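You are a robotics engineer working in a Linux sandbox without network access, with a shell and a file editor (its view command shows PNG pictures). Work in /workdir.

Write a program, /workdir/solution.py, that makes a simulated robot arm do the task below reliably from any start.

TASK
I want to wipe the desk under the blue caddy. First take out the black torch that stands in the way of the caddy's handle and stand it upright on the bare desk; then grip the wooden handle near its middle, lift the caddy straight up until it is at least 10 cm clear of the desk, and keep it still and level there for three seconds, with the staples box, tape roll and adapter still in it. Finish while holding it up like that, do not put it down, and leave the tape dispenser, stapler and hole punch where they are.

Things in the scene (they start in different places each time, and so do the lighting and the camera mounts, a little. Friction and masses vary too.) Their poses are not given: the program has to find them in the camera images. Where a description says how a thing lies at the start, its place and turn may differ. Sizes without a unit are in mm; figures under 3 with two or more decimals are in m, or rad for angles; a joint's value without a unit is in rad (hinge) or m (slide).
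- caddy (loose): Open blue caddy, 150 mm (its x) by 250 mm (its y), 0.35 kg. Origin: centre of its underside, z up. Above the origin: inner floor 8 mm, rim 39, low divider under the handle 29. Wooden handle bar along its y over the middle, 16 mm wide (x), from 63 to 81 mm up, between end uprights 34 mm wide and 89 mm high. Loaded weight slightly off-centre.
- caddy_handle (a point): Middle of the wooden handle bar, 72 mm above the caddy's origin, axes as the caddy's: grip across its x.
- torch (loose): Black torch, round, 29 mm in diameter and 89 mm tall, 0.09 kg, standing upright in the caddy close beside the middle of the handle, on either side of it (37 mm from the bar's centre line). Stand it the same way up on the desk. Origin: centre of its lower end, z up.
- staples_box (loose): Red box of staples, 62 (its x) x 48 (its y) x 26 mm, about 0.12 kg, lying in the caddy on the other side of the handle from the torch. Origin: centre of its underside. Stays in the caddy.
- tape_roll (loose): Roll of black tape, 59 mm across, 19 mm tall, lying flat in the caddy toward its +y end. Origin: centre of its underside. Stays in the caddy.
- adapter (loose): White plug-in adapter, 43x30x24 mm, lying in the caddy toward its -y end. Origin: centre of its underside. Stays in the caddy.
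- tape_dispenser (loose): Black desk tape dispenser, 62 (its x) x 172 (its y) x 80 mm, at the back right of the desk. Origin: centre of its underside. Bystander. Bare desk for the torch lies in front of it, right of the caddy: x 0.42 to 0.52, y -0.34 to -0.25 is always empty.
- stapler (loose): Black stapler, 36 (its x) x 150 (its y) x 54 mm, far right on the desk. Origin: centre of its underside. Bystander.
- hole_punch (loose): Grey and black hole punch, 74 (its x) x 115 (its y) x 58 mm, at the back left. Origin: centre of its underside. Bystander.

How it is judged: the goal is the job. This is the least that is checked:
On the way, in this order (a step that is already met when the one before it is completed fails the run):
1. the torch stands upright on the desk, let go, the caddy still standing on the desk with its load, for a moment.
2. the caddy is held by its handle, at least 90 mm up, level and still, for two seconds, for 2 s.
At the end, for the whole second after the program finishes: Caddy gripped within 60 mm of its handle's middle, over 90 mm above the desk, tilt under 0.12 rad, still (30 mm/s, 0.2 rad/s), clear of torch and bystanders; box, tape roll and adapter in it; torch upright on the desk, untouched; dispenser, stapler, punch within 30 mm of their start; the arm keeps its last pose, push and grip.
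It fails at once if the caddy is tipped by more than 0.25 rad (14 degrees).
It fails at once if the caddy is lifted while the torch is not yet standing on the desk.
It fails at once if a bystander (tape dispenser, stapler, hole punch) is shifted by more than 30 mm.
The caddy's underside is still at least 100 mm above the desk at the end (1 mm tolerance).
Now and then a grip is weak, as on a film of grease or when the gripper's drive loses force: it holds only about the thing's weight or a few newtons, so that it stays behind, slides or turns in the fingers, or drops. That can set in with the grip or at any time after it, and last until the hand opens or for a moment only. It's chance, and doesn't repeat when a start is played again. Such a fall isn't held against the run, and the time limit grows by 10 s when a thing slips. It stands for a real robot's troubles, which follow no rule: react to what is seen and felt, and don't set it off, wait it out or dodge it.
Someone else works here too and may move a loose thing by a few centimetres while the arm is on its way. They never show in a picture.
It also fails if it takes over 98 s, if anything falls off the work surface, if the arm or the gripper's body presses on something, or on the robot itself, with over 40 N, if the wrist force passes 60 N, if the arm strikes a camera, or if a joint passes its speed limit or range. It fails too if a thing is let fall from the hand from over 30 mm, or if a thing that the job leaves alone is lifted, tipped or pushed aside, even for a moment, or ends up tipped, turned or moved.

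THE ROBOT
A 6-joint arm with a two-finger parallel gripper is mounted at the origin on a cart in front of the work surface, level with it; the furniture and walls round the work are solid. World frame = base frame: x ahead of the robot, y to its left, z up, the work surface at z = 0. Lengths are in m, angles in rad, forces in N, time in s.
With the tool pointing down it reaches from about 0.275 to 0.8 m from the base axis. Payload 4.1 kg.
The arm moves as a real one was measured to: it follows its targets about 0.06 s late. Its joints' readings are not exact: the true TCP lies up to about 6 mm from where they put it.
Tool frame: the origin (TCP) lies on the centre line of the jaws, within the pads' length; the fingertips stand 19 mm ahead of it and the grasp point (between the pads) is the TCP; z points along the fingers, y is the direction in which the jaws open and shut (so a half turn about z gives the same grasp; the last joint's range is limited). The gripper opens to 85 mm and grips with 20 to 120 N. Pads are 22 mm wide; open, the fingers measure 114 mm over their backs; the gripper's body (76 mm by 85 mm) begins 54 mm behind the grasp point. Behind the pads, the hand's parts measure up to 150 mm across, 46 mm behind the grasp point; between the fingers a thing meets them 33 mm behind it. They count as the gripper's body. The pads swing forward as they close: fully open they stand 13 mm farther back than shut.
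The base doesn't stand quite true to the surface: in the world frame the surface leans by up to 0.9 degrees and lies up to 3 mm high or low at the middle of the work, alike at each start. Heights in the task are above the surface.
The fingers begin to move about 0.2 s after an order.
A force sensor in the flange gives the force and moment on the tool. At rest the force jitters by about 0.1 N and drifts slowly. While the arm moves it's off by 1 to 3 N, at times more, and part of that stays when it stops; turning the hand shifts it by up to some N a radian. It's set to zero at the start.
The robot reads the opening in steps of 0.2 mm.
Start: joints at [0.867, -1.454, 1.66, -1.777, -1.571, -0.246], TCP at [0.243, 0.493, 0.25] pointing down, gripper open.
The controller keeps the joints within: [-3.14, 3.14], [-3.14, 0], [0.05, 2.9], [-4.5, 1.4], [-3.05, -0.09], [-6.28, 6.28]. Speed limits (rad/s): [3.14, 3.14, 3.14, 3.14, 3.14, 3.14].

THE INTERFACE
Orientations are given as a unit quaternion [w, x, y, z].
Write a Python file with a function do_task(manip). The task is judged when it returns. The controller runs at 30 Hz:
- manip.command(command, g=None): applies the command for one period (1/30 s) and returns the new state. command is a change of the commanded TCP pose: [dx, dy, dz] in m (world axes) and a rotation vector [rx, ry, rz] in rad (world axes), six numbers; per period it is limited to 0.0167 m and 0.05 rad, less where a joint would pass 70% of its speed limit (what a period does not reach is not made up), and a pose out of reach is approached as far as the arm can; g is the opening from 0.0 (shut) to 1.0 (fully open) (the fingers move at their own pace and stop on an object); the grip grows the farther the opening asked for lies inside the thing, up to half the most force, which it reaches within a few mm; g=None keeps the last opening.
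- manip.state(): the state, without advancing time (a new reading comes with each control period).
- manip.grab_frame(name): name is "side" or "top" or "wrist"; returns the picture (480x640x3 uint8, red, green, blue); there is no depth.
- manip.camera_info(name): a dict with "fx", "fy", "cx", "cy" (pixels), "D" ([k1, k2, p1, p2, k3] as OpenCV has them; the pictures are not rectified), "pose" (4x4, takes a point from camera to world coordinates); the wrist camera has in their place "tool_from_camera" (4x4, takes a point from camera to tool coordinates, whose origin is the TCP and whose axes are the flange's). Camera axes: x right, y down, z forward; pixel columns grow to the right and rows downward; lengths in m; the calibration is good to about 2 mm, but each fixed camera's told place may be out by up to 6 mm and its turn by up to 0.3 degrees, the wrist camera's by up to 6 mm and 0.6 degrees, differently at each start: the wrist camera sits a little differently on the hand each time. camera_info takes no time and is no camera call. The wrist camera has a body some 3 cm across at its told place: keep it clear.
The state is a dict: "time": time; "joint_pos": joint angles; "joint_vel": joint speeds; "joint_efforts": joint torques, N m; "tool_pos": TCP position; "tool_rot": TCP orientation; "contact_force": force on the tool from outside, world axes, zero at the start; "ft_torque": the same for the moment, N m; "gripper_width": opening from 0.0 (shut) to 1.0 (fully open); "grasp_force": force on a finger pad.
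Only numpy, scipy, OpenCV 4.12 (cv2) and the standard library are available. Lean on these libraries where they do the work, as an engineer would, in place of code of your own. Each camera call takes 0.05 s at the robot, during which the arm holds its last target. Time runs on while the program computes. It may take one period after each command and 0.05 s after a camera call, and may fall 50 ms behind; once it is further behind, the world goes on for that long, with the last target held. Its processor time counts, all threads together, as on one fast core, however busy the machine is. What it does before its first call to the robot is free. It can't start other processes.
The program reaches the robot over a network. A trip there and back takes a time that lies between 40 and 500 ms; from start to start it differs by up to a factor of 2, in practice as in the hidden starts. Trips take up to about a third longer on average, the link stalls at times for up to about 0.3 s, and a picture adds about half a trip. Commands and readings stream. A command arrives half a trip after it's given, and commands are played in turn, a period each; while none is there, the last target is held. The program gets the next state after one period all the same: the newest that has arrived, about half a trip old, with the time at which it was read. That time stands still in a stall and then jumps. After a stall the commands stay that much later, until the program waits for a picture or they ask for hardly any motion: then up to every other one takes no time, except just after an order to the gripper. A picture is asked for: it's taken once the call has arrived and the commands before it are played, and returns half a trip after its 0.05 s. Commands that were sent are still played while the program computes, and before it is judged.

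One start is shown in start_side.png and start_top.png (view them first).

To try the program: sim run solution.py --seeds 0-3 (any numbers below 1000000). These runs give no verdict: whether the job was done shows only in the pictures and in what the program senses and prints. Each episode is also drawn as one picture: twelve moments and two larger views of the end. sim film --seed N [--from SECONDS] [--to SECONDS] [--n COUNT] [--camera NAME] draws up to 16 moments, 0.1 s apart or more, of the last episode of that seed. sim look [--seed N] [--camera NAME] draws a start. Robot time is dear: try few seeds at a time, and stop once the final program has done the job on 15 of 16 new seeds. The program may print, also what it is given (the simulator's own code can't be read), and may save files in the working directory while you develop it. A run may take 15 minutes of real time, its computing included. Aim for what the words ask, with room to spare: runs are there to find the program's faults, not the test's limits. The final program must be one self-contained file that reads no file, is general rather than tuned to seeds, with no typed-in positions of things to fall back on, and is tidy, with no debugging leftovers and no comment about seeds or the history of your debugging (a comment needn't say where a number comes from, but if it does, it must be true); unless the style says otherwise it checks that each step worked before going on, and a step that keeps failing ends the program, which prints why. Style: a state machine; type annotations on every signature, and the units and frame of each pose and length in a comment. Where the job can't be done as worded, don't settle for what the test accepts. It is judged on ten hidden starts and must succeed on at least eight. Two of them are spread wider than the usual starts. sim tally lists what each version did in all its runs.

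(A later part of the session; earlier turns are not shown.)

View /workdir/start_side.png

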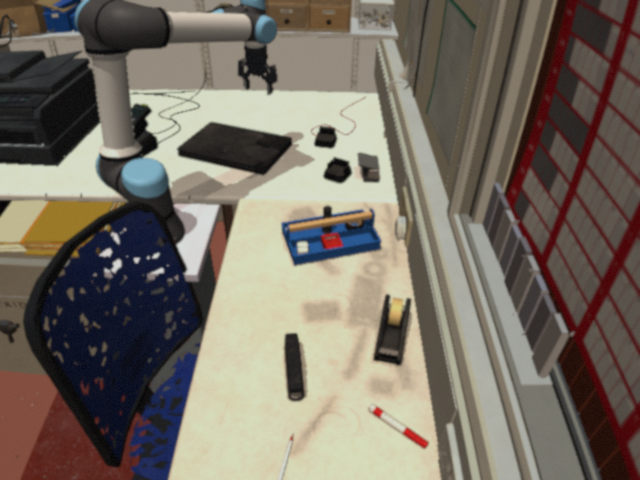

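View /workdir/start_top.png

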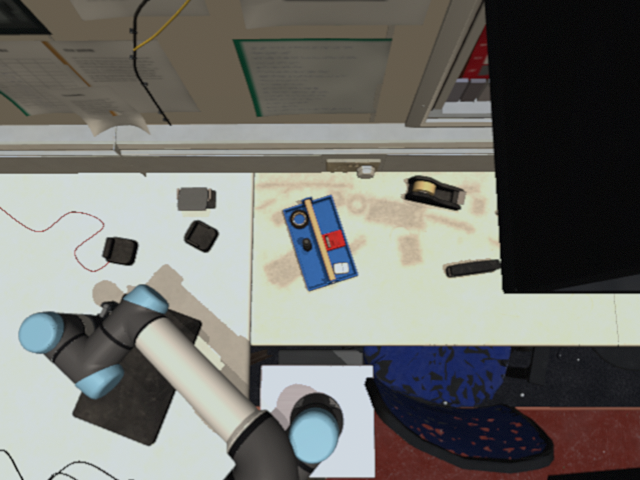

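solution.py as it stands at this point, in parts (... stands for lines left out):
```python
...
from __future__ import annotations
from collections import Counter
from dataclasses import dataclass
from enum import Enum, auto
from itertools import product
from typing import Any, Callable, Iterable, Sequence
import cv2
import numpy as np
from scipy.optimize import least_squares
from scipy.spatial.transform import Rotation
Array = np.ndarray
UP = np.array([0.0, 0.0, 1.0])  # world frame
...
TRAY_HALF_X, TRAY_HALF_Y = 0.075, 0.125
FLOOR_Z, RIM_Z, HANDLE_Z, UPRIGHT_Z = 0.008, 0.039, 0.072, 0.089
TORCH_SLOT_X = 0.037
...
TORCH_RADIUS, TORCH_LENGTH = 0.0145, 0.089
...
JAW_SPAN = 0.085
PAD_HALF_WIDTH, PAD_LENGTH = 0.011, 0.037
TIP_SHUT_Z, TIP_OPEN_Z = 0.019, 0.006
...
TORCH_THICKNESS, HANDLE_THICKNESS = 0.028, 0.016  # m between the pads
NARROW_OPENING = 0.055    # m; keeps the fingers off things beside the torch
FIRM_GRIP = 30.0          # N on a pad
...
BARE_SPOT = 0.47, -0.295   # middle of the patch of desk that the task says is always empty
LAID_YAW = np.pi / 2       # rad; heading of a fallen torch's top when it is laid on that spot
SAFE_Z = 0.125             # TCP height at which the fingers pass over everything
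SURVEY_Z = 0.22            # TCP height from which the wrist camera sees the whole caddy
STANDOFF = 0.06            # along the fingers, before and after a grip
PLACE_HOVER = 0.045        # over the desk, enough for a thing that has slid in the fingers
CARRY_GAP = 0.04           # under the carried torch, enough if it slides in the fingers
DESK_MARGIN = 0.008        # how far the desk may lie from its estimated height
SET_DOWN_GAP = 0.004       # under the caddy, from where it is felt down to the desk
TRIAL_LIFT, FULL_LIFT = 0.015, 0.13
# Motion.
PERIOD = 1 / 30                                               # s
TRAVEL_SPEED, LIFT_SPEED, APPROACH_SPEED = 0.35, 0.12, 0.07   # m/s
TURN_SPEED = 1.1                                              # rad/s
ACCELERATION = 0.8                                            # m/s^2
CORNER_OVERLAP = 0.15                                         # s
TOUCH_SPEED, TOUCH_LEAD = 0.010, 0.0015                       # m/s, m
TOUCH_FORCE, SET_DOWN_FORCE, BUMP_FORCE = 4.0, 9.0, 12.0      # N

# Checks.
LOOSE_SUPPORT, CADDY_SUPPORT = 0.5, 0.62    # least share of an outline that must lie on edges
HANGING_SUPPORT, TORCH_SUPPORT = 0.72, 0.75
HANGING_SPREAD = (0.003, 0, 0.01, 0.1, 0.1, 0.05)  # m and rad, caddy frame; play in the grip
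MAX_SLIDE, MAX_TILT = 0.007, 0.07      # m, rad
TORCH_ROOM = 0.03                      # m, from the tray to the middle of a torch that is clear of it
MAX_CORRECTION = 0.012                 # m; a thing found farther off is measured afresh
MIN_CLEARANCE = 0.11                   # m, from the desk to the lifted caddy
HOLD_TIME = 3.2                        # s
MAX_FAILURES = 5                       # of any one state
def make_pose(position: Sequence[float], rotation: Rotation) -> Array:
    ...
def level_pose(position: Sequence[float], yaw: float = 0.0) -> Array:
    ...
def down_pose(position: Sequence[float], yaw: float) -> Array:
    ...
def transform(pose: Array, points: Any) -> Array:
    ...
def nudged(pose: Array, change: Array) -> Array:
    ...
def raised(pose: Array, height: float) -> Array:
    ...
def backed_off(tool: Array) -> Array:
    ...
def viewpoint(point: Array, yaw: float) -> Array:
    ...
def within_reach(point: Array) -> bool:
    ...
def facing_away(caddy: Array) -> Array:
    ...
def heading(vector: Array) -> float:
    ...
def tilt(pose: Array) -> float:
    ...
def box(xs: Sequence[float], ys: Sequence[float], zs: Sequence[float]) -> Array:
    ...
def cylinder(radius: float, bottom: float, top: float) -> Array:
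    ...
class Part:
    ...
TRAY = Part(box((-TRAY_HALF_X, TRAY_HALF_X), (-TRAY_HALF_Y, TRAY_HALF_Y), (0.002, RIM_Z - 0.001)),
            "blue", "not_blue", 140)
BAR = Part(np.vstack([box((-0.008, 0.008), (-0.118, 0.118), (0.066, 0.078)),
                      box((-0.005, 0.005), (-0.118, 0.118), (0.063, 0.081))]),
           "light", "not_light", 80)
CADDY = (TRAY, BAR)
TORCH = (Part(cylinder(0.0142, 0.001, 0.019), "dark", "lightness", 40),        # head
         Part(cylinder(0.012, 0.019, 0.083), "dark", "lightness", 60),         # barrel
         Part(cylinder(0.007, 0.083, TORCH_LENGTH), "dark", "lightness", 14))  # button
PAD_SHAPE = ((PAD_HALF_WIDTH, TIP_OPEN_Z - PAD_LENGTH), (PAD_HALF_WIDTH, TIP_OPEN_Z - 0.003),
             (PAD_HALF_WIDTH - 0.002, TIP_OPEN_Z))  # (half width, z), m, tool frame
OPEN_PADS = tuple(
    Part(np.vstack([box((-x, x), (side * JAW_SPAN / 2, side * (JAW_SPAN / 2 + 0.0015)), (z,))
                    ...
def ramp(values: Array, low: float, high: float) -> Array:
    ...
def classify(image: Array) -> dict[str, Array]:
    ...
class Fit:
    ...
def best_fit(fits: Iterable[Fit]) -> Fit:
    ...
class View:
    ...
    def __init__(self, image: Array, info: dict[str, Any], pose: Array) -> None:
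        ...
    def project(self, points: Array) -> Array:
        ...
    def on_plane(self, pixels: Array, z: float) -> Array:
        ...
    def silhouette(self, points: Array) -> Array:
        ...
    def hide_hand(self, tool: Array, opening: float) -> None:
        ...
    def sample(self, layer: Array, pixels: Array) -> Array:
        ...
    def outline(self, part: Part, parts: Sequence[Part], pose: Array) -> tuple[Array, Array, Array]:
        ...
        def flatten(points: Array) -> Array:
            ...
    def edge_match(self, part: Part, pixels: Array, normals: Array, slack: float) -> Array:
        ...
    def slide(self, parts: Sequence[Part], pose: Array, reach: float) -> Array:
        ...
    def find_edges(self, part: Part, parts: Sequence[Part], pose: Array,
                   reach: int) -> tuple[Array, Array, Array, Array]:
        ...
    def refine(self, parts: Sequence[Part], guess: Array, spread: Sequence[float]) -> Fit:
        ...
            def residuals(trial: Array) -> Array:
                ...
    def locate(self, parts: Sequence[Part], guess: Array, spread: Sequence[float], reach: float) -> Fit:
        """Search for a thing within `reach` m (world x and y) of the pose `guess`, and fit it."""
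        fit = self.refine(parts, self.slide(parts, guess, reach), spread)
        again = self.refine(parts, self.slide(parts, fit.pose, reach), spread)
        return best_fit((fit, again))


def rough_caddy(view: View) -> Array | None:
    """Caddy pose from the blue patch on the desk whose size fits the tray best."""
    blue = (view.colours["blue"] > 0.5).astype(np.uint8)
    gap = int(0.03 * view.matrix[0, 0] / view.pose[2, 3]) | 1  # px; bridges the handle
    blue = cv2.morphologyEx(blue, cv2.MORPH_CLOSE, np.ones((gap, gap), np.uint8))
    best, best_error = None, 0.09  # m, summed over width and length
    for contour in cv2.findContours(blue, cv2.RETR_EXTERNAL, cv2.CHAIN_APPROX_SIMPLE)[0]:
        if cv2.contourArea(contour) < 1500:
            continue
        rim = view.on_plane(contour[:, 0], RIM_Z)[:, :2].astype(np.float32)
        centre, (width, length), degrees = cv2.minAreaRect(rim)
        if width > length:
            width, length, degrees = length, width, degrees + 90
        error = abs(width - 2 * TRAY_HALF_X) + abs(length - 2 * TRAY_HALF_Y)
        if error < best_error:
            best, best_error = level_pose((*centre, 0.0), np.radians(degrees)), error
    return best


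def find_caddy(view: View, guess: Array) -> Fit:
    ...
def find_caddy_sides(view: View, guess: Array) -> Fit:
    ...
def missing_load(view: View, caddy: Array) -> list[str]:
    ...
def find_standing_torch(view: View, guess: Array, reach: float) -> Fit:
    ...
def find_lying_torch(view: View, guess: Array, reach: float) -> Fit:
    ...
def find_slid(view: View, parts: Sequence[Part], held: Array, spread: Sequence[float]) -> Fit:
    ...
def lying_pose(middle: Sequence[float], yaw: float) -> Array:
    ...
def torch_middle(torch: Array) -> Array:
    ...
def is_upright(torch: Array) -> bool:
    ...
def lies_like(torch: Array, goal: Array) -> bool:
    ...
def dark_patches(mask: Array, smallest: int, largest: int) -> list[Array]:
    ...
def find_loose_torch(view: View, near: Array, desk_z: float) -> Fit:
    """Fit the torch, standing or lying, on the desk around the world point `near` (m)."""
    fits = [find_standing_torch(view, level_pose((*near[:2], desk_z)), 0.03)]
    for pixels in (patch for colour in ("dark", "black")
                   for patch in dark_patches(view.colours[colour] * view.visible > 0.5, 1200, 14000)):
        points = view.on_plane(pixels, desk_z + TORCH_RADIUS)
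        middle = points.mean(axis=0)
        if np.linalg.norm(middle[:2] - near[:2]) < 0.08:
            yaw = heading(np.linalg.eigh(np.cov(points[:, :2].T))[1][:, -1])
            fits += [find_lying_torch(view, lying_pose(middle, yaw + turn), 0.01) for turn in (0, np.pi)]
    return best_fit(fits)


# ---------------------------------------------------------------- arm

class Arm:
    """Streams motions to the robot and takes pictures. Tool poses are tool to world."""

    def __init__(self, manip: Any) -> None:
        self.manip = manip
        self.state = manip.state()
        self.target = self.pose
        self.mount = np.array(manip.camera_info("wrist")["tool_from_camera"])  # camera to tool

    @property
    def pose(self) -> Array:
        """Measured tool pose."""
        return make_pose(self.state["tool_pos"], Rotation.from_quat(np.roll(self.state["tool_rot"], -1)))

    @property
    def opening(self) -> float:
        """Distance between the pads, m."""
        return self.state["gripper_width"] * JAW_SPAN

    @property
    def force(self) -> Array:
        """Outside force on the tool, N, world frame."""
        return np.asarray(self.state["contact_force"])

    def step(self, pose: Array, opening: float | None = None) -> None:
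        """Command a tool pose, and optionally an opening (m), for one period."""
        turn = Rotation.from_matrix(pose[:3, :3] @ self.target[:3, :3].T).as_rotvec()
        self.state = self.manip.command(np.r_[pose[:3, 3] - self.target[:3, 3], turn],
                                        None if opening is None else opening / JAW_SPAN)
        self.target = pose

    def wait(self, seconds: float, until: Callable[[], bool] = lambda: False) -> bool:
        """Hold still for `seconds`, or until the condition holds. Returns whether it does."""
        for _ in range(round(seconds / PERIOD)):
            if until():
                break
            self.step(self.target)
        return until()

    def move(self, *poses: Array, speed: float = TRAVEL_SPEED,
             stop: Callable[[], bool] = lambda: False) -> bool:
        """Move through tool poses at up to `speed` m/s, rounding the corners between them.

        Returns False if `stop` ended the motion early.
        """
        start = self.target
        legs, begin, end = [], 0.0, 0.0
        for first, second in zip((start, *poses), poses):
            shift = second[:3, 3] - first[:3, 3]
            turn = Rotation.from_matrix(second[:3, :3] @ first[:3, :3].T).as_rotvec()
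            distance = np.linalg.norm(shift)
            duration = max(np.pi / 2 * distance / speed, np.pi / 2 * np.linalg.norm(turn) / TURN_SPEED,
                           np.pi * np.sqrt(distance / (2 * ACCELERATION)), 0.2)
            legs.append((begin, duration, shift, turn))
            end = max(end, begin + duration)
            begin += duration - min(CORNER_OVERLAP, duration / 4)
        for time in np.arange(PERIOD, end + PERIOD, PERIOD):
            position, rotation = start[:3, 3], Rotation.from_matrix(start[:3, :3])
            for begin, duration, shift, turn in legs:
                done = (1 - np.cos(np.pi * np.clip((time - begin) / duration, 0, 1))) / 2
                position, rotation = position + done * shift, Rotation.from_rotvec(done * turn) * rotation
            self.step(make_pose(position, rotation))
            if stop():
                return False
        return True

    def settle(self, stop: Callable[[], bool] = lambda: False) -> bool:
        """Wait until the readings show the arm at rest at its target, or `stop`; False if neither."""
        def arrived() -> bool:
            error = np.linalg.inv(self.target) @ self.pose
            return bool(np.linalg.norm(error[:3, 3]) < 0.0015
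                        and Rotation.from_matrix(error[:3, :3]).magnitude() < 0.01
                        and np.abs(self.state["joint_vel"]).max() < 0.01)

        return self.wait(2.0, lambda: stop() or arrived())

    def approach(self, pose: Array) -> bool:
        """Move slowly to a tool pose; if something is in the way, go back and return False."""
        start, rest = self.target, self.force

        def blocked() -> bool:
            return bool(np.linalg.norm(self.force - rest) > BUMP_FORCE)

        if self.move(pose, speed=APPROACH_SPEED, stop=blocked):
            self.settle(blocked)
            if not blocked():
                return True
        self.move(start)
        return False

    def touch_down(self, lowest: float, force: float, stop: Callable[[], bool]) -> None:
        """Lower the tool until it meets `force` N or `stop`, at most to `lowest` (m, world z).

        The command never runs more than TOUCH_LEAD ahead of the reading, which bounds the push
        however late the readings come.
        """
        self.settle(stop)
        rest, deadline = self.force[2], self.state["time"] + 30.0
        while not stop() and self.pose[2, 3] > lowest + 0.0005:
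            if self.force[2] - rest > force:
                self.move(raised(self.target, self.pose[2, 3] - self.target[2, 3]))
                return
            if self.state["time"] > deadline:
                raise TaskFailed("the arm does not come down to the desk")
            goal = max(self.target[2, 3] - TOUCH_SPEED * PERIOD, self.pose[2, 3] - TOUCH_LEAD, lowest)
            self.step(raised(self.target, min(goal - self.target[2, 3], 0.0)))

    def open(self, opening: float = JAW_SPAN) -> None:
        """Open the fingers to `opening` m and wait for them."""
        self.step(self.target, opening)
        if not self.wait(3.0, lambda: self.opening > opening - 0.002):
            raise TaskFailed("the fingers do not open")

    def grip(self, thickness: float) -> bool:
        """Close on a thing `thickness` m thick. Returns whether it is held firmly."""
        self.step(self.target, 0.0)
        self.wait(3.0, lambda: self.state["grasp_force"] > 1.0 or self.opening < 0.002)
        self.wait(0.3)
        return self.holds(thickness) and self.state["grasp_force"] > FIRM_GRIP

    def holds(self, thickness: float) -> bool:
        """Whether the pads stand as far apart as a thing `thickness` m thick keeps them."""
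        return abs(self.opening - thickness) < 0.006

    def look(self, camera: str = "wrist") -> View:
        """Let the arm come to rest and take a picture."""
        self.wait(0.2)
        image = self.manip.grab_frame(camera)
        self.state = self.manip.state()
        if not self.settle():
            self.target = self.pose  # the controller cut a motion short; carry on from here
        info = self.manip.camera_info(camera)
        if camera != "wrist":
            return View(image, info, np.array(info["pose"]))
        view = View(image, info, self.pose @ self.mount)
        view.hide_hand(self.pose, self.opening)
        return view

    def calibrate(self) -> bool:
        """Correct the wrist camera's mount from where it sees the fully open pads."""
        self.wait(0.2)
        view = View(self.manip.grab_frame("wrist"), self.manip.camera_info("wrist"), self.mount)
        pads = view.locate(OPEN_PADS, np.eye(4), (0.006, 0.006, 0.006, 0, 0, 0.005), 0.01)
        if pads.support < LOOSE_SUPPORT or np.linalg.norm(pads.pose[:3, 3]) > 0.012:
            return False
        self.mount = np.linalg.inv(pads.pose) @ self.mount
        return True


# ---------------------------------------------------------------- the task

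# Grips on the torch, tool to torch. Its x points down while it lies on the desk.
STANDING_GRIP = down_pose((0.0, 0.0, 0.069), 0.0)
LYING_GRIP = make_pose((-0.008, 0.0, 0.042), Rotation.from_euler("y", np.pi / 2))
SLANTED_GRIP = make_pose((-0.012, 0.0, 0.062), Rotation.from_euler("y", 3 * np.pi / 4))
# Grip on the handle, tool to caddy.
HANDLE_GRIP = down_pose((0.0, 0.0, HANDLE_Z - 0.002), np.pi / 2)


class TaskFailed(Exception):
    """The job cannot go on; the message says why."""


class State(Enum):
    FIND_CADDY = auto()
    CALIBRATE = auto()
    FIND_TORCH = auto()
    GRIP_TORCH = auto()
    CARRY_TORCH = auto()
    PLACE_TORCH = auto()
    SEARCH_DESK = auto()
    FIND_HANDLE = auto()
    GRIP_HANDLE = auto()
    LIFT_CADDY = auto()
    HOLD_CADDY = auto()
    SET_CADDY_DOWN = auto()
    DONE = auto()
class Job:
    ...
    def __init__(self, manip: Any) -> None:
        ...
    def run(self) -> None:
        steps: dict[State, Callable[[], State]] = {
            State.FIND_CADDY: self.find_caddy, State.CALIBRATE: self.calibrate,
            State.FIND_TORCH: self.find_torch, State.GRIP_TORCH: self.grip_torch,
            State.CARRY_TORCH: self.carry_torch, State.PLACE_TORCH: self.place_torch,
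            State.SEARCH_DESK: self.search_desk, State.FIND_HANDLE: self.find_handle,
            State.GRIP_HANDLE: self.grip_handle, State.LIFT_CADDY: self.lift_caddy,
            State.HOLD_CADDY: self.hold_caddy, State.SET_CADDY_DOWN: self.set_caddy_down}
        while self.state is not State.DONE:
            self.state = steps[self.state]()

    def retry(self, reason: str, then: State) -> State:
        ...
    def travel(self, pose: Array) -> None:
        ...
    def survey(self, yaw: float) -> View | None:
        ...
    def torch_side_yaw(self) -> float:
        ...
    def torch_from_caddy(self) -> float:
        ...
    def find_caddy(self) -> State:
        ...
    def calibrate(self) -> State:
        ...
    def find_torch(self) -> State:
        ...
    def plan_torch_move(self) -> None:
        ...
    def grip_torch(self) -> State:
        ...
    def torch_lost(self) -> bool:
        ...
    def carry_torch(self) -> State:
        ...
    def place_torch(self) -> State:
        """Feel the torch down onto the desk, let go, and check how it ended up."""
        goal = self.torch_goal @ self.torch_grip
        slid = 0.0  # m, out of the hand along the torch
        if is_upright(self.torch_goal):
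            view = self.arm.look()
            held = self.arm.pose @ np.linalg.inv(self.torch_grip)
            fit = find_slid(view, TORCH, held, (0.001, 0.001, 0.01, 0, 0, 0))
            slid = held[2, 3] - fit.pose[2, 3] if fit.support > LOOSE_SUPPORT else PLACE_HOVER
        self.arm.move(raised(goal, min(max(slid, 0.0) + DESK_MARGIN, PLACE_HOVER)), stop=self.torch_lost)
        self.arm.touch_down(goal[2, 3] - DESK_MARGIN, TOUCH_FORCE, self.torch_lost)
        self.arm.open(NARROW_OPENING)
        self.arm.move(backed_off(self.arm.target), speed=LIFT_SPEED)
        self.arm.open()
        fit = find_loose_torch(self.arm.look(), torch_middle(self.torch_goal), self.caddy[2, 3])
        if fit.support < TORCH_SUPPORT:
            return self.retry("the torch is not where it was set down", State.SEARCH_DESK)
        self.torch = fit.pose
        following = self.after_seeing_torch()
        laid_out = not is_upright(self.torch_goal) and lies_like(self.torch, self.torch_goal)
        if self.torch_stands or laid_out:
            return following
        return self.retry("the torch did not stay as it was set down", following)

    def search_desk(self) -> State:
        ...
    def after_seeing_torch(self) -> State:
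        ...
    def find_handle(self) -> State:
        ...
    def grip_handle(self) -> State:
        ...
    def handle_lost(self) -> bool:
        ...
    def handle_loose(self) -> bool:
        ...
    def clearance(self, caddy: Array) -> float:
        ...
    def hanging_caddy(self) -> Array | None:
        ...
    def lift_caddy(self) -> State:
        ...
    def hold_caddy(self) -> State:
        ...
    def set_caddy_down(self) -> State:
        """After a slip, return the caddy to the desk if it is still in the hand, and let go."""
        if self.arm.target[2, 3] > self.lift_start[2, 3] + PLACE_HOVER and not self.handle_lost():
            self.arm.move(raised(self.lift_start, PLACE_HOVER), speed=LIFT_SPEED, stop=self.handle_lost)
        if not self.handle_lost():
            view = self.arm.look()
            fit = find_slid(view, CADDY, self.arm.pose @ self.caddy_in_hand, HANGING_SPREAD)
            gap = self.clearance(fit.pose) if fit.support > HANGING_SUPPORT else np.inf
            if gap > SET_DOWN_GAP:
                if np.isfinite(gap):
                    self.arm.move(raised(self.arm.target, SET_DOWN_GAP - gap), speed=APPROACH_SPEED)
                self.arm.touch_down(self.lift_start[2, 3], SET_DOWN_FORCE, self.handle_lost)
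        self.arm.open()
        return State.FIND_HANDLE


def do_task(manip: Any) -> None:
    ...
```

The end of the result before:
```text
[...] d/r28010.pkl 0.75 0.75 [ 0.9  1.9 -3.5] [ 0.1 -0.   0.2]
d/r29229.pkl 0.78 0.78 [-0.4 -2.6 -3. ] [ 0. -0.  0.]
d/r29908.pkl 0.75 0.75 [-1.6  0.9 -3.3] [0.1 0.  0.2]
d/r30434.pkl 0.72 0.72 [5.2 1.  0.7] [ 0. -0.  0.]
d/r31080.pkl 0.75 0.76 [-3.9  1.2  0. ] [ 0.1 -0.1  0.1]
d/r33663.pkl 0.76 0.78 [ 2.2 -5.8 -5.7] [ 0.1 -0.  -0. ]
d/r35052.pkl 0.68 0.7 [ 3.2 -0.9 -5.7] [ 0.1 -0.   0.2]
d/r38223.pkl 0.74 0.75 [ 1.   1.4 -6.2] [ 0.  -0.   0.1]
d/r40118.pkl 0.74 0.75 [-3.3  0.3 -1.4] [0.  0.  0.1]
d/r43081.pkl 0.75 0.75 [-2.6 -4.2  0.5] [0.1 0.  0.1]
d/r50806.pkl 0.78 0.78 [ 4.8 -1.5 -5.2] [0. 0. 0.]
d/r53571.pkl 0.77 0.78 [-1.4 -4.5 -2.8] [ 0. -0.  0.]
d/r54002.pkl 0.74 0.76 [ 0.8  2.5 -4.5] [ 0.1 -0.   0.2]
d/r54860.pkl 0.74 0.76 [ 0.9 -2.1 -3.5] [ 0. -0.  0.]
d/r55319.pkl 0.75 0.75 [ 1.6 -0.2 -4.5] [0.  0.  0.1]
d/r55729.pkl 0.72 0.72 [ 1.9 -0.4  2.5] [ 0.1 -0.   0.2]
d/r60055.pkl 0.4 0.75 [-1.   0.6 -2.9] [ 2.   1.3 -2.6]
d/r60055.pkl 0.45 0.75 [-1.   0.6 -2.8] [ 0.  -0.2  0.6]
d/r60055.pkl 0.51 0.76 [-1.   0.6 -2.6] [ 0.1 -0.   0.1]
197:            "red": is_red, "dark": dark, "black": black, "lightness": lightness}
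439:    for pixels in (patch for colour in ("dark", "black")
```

```bash
cd /workdir; sim run solution.py --seeds 200-207 | grep -v -e drawn -e printed:; sim run solution.py --seeds 208-215 | grep -v -e drawn -e printed:; sim tally | tail -2; python3 -c "
import cv2,glob,numpy as np
I=[]
for s in range(200,216):
    im=cv2.imread(sorted(glob.glob(f'pics/film_*_{s}.png'))[-1])
    a=np.hstack([cv2.resize(im[520:650,990:1150],(240,195)),cv2.resize(im[675:1125,:600],(260,195))]); cv2.putText(a,str(s),(3,16),0,.6,(0,0,255),2); I.append(a)
cv2.imwrite('d/m.png',np.vstack([np.hstack(I[i:i+4]) for i in range(0,16,4)]))"
```

View /workdir/d/m.png

```text
seed 200: ran (37.01 s, 1.31 s of it while the program computed)
  peaks (forces smoothed over 0.04 s; joint_speed as a share of its limit): {'wrist_N': 20.86, 'joint_speed': 0.24}
    Done: the torch stands on the desk and the caddy is held up, level and still.
seed 201: ran (36.55 s, 1.33 s of it while the program computed)
  peaks (forces smoothed over 0.04 s; joint_speed as a share of its limit): {'wrist_N': 17.46, 'joint_speed': 0.26}
    Done: the torch stands on the desk and the caddy is held up, level and still.
seed 202: ran (43.56 s, 1.33 s of it while the program computed)
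  peaks (forces smoothed over 0.04 s; joint_speed as a share of its limit): {'wrist_N': 6.65, 'joint_speed': 0.5}
    Done: the torch stands on the desk and the caddy is held up, level and still.
seed 203: ran (37.54 s, 1.27 s of it while the program computed)
  peaks (forces smoothed over 0.04 s; joint_speed as a share of its limit): {'wrist_N': 19.25, 'joint_speed': 0.23}
    Done: the torch stands on the desk and the caddy is held up, level and still.
seed 204: ran (38.88 s, 1.28 s of it while the program computed)
  peaks (forces smoothed over 0.04 s; joint_speed as a share of its limit): {'wrist_N': 6.83, 'joint_speed': 0.21}
    Done: the torch stands on the desk and the caddy is held up, level and still.
seed 205: ran (36.84 s, 0.92 s of it while the program computed)
  peaks (forces smoothed over 0.04 s; joint_speed as a share of its limit): {'wrist_N': 18.59, 'joint_speed': 0.26}
    Done: the torch stands on the desk and the caddy is held up, level and still.
seed 206: ran (53.43 s, 1.55 s of it while the program computed)
  peaks (forces smoothed over 0.04 s; joint_speed as a share of its limit): {'wrist_N': 42.68, 'joint_speed': 0.45}
    31.9 s, LIFT_CADDY: the caddy slipped; next SET_CADDY_DOWN
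    Done: the torch stands on the desk and the caddy is held up, level and still.
seed 207: ran (37.94 s, 0.79 s of it while the program computed)
  peaks (forces smoothed over 0.04 s; joint_speed as a share of its limit): {'wrist_N': 20.63, 'joint_speed': 0.46}
    Done: the torch stands on the desk and the caddy is held up, level and still.
8 run
seed 208: ran (37.99 s, 1.26 s of it while the program computed)
  peaks (forces smoothed over 0.04 s; joint_speed as a share of its limit): {'wrist_N': 16.65, 'joint_speed': 0.49}
    Done: the torch stands on the desk and the caddy is held up, level and still.
seed 209: ran (39.22 s, 1.11 s of it while the program computed)
  peaks (forces smoothed over 0.04 s; joint_speed as a share of its limit): {'wrist_N': 20.24, 'joint_speed': 0.25}
    Done: the torch stands on the desk and the caddy is held up, level and still.
seed 210: ran (36.65 s, 1.16 s of it while the program computed)
  peaks (forces smoothed over 0.04 s; joint_speed as a share of its limit): {'wrist_N': 20.13, 'joint_speed': 0.25}
    Done: the torch stands on the desk and the caddy is held up, level and still.
seed 211: ran (40.2 s, 1.26 s of it while the program computed)
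  peaks (forces smoothed over 0.04 s; joint_speed as a share of its limit): {'wrist_N': 18.39, 'joint_speed': 0.25}
    Done: the torch stands on the desk and the caddy is held up, level and still.
seed 212: ran (4.99 s)
  peaks (forces smoothed over 0.04 s; joint_speed as a share of its limit): {'wrist_N': 0.02, 'joint_speed': 0.0}
    0.5 s, FIND_CADDY: the top camera does not show the caddy; next FIND_CADDY
    1.3 s, FIND_CADDY: the top camera does not show the caddy; next FIND_CADDY
    2.0 s, FIND_CADDY: the top camera does not show the caddy; next FIND_CADDY
    2.8 s, FIND_CADDY: the top camera does not show the caddy; next FIND_CADDY
    Stopped: FIND_CADDY failed 5 times, last because the top camera does not show the caddy.
seed 213: ran (36.75 s, 1.34 s of it while the program computed)
  peaks (forces smoothed over 0.04 s; joint_speed as a share of its limit): {'wrist_N': 15.76, 'joint_speed': 0.22}
    Done: the torch stands on the desk and the caddy is held up, level and still.
seed 214: ran (35.6 s, 1.23 s of it while the program computed)
  peaks (forces smoothed over 0.04 s; joint_speed as a share of its limit): {'wrist_N': 14.98, 'joint_speed': 0.27}
    Done: the torch stands on the desk and the caddy is held up, level and still.
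seed 215: ran (47.9 s, 1.52 s of it while the program computed)
  peaks (forces smoothed over 0.04 s; joint_speed as a share of its limit): {'wrist_N': 18.76, 'joint_speed': 0.24}
    9.5 s, GRIP_TORCH: the torch is no longer where it was seen; next FIND_TORCH
    Done: the torch stands on the desk and the caddy is held up, level and still.
8 run
version 13, devA.py: 1 runs, on seeds 111; peak wrist force 1 N, highest fall 0 mm, largest shift of a thing to be left alone 0 mm
version 14, solution.py as it stands: 16 runs, on seeds 200-215; peak wrist force 43 N, highest fall 1 mm, largest shift of a thing to be left alone 0 mm
```

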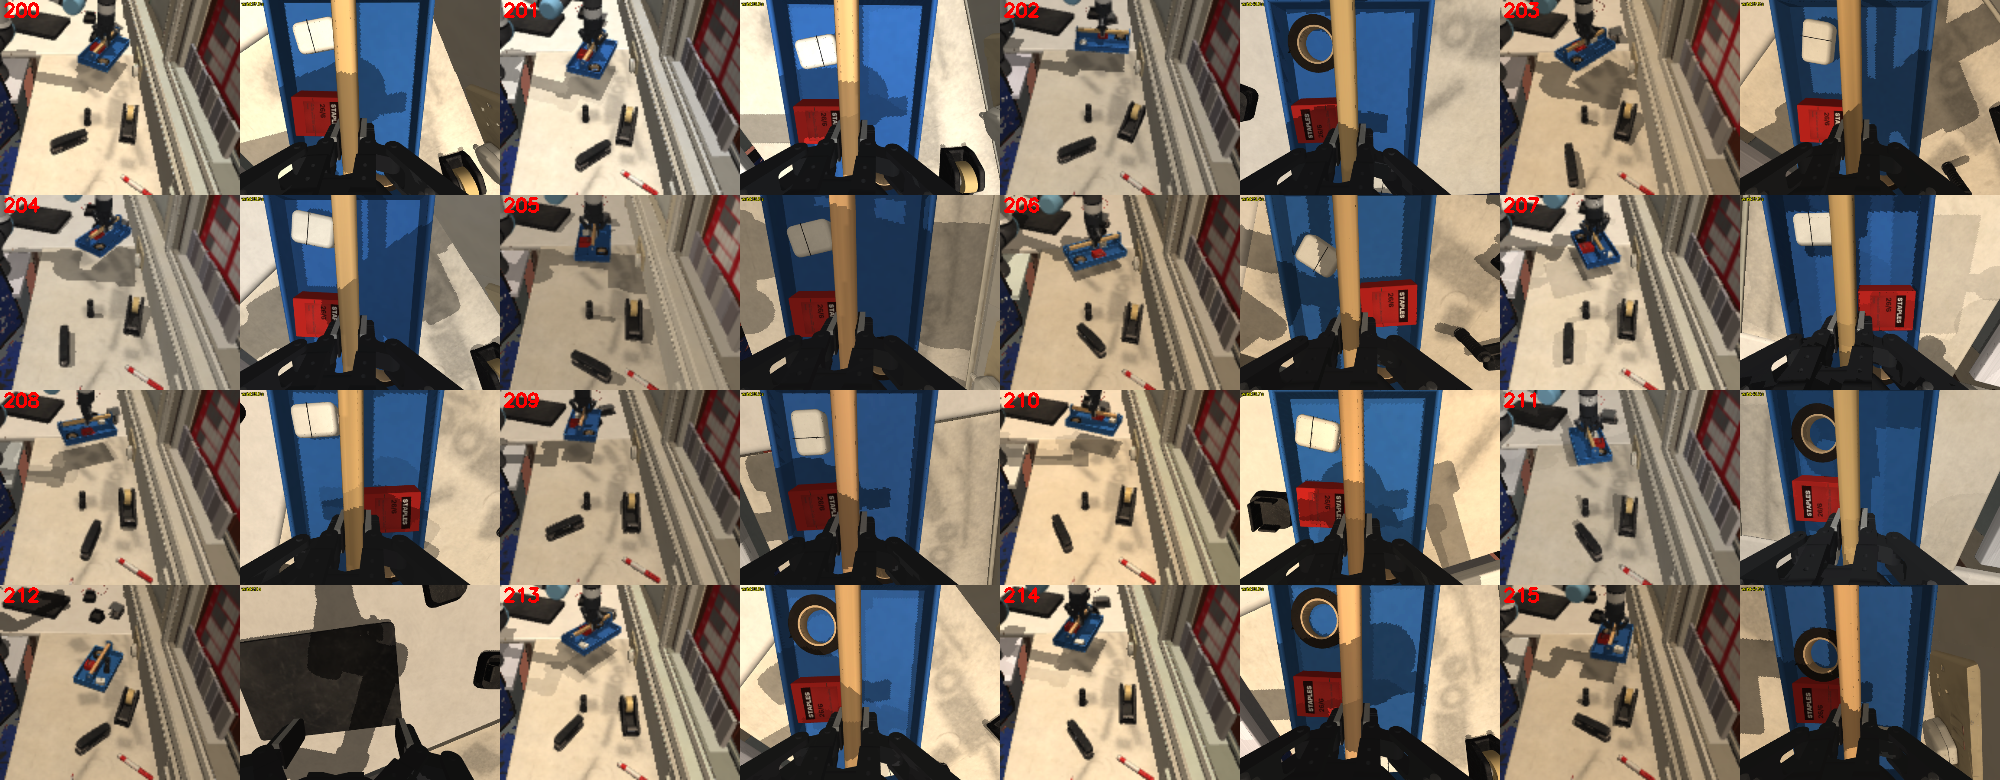

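```bash
cd /workdir; p=$(sim look --seed 212 --camera top | cut -d' ' -f2); cp $p d/top212.png; cat > t8.py <<'E'
from solution import *
import pickle
L=pickle.load(open('d/r53571.pkl','rb')); im=cv2.imread('d/top212.png')
v=View(im[...,::-1].copy(),L['topinfo'],L['topinfo']['pose']); print(rough_caddy(v))
b=(v.colours['blue']>.5).astype(np.uint8); c=cv2.morphologyEx(b,cv2.MORPH_CLOSE,np.ones((11,11),np.uint8))
cv2.imwrite('d/a.png',np.hstack([im,np.dstack([b,c,c])*255]))
E
python3 t8.py; p=$(sim film --seed 206 --from 30.6 --to 33.6 --n 16 --camera side| cut -d' ' -f2); cp $p d/b.png;  p=$(sim film --seed 206 --from 30.6 --to 33.6 --n 16 --camera wrist| cut -d' ' -f2); cp $p d/c.png
```

View /workdir/d/a.png

View /workdir/d/b.png

View /workdir/d/c.png

```text
None
```

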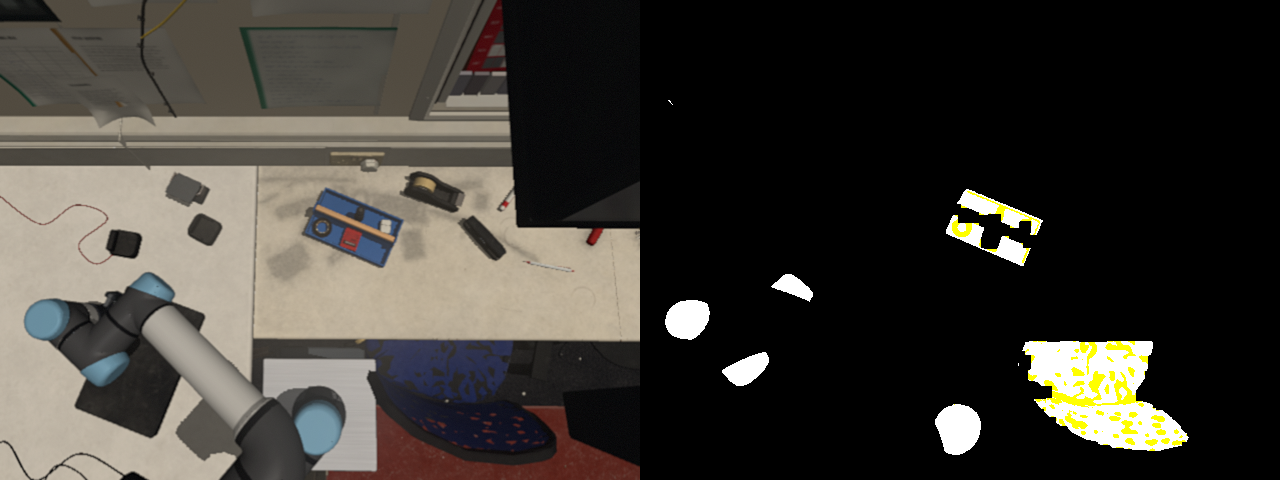

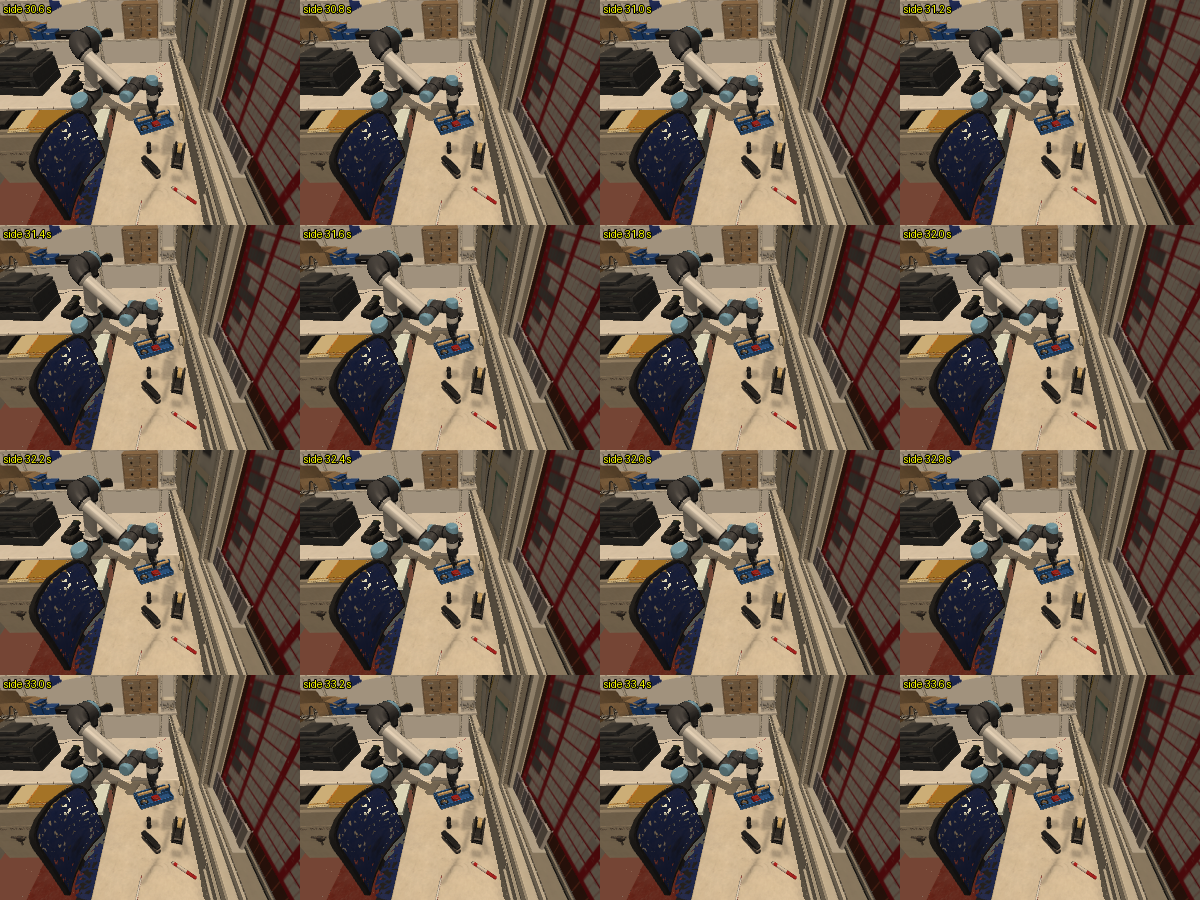

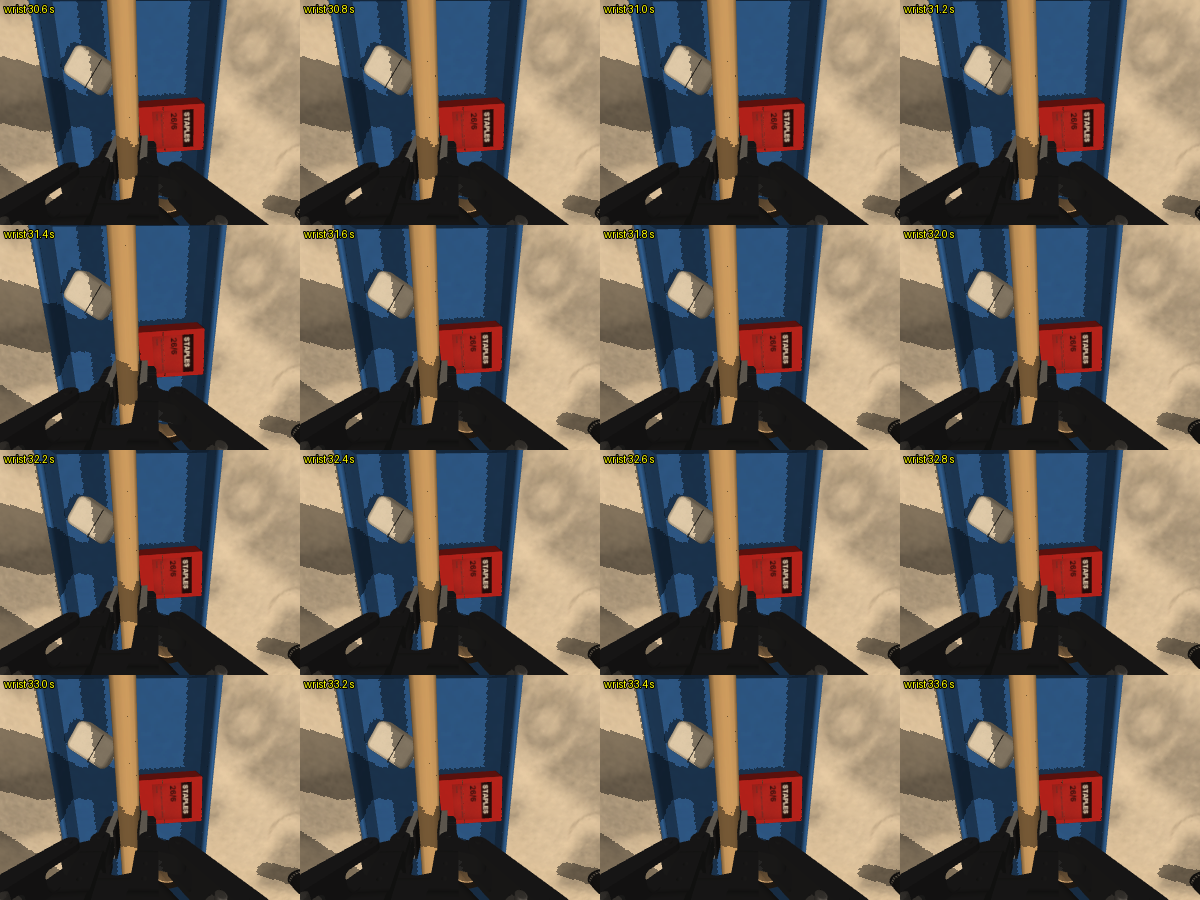

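```bash
cd /workdir; cp solution.py d/old.py; python3 - <<'E'
s=open('solution.py').read()
def rep(a,b):
    global s
    assert s.count(a)==1,a
    s=s.replace(a,b)
def cut(a,b,new):
    global s
    i=s.index(a); j=s.index(b,i); s=s[:i]+new+s[j:]
cut('def rough_caddy','        centre, (width','''def blue_groups(view: View) -> Iterable[Array]:
    """Outline pixels of groups of blue patches, joined across gaps such as the handle leaves."""
    blue = cv2.morphologyEx((view.colours["blue"] > 0.5).astype(np.uint8), cv2.MORPH_OPEN,
                            np.ones((3, 3), np.uint8))
    patches = [contour[:, 0] for contour in
               cv2.findContours(blue, cv2.RETR_EXTERNAL, cv2.CHAIN_APPROX_SIMPLE)[0]]
    for gap in (0.02, 0.035, 0.05):  # m, on the desk
        size = int(gap * view.matrix[0, 0] / view.pose[2, 3]) | 1
        labels = cv2.connectedComponents(cv2.dilate(blue, np.ones((size, size), np.uint8)))[1]
        owners = [labels[patch[0, 1], patch[0, 0]] for patch in patches]
        for group in set(owners):
            yield np.vstack([patch for patch, owner in zip(patches, owners) if owner == group])


def rough_caddy(view: View) -> Array | None:
    """Caddy pose from the group of blue patches within reach whose size fits the tray best."""
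    best, best_error = None, 0.09  # m, summed over width and length
    for pixels in blue_groups(view):
        rim = view.on_plane(pixels, RIM_Z)[:, :2].astype(np.float32)
''')
rep('        if error < best_error:','        if error < best_error and within_reach(np.array(centre)):')
cut('    def touch_down','    def open(','''    def touch_down(self, lowest: float, stop: Callable[[], bool]) -> None:
        """Lower the tool until it meets TOUCH_FORCE or `stop`, at most to `lowest` (m, world z).

        The command never runs more than TOUCH_LEAD ahead of the reading, which bounds the push
        however late the readings come.
        """
        self.settle(stop)
        rest, deadline = self.force[2], self.state["time"] + 30.0
        sag = max(self.target[2, 3] - self.pose[2, 3], 0.0)  # m, under the load
        while not stop() and self.pose[2, 3] > lowest + 0.0005:
            if self.force[2] - rest > TOUCH_FORCE:
                self.move(raised(self.target, self.pose[2, 3] - self.target[2, 3]))
                return
            if self.state["time"] > deadline:
                raise TaskFailed("the arm does not come down to the desk")
            goal = max(self.target[2, 3] - TOUCH_SPEED * PERIOD, self.pose[2, 3] + sag - TOUCH_LEAD, lowest)
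            self.step(raised(self.target, min(goal - self.target[2, 3], 0.0)))

''')
rep('DESK_MARGIN, TOUCH_FORCE, self','DESK_MARGIN, self'); rep(', SET_DOWN_FORCE, self',', self')
rep('TOUCH_FORCE, SET_DOWN_FORCE, BUMP_FORCE = 4.0, 9.0, 12.0      # N','TOUCH_FORCE, BUMP_FORCE = 4.0, 12.0                           # N')
open('solution.py','w').write(s)
E
mkdir -p d/tops; cp d/top212.png d/tops/212.png; for s in $(seq 300 359); do p=$(sim look --seed $s --camera top | cut -d' ' -f2); mv $p d/tops/$s.png; done
cat > t8.py <<'E'
from solution import *
import pickle,glob,sys,time
sys.path.insert(0,'d'); import old
L=pickle.load(open('d/r53571.pkl','rb')); out=[];no=[]
for f in sorted(glob.glob('d/tops/*.png')):
    im=cv2.imread(f); v=View(im[...,::-1].copy(),L['topinfo'],L['topinfo']['pose']); c=rough_caddy(v)
    if old.rough_caddy(v) is None: no.append(f)
    if c is None: print('FAIL',f)
    else: cv2.polylines(im,[cv2.convexHull(v.project(transform(c,TRAY.vertices)).astype(np.int32))],True,(0,0,255),1)
    out.append(im[150:350,200:420])
print('old fails',no)
while len(out)%9: out.append(out[0]*0)
cv2.imwrite('d/a.png',np.vstack([np.hstack(out[i:i+9]) for i in range(0,len(out),9)]))
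e=[]
for f in glob.glob('d/r*.pkl'):
    L=pickle.load(open(f,'rb'))
    for r in L['views']:
        if r['st'] in('FIND_TORCH','FIND_HANDLE'):
            v=View(r['im'],L['info'],r['pose']); t=time.time(); c=rough_caddy(v); t=time.time()-t; e.append((np.linalg.norm((c-r['fits'][0][1])[:2,3]),t))
print(len(e),np.max(e,0))
E
python3 t8.py
T='
_h=Job.hanging_caddy; _n=[0]
def hc(self):
    r=_h(self); _n[0]+=1
    return None if _n[0]==1 else r
Job.hanging_caddy=hc
_sd=Job.set_caddy_down
def sd(self):
    self.lift_start=raised(self.lift_start,-.007); k=len(_L["trace"]); _sd(self); self.arm.wait(.5)
    T=np.array(_L["trace"][k:]); print("set-down fz range",T[:,9].min(),T[:,9].max(),"took",T[-1,0]-T[0,0]); raise TaskFailed("test over")
Job.set_caddy_down=sd
VERB=False'
(cat d/old.py hooks.py; echo "$T") > devA.py; sim run devA.py --seeds 206;(cat solution.py hooks.py; echo "$T") > devB.py; sim run devB.py --seeds 206
```

View /workdir/d/a.png

```text
old fails ['d/tops/212.png', 'd/tops/333.png']
41 [0.01870612 0.00611734]
seed 206: ran (37.92 s, 0.85 s of it while the program computed)
  peaks (forces smoothed over 0.04 s; joint_speed as a share of its limit): {'wrist_N': 40.08, 'joint_speed': 0.45}
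  printed:
       load [0.093, 0.246, 0.132]
    31.9 s, LIFT_CADDY: the caddy slipped; next SET_CADDY_DOWN
    set-down fz range -6.11128011458933 36.25444061688489 took 4.308299999999999
    Stopped: test over.
    log 41224
seed 206 drawn, picture: /workdir/pics/film_56_206.png
1 run
seed 206: ran (38.99 s, 0.99 s of it while the program computed)
  peaks (forces smoothed over 0.04 s; joint_speed as a share of its limit): {'wrist_N': 27.45, 'joint_speed': 0.45}
  printed:
       load [0.093, 0.246, 0.133]
    32.6 s, LIFT_CADDY: the caddy slipped; next SET_CADDY_DOWN
    set-down fz range -5.680421868281088 23.89709369484598 took 4.6417
    Stopped: test over.
    log 41224
seed 206 drawn, picture: /workdir/pics/film_57_206.png
1 run
```

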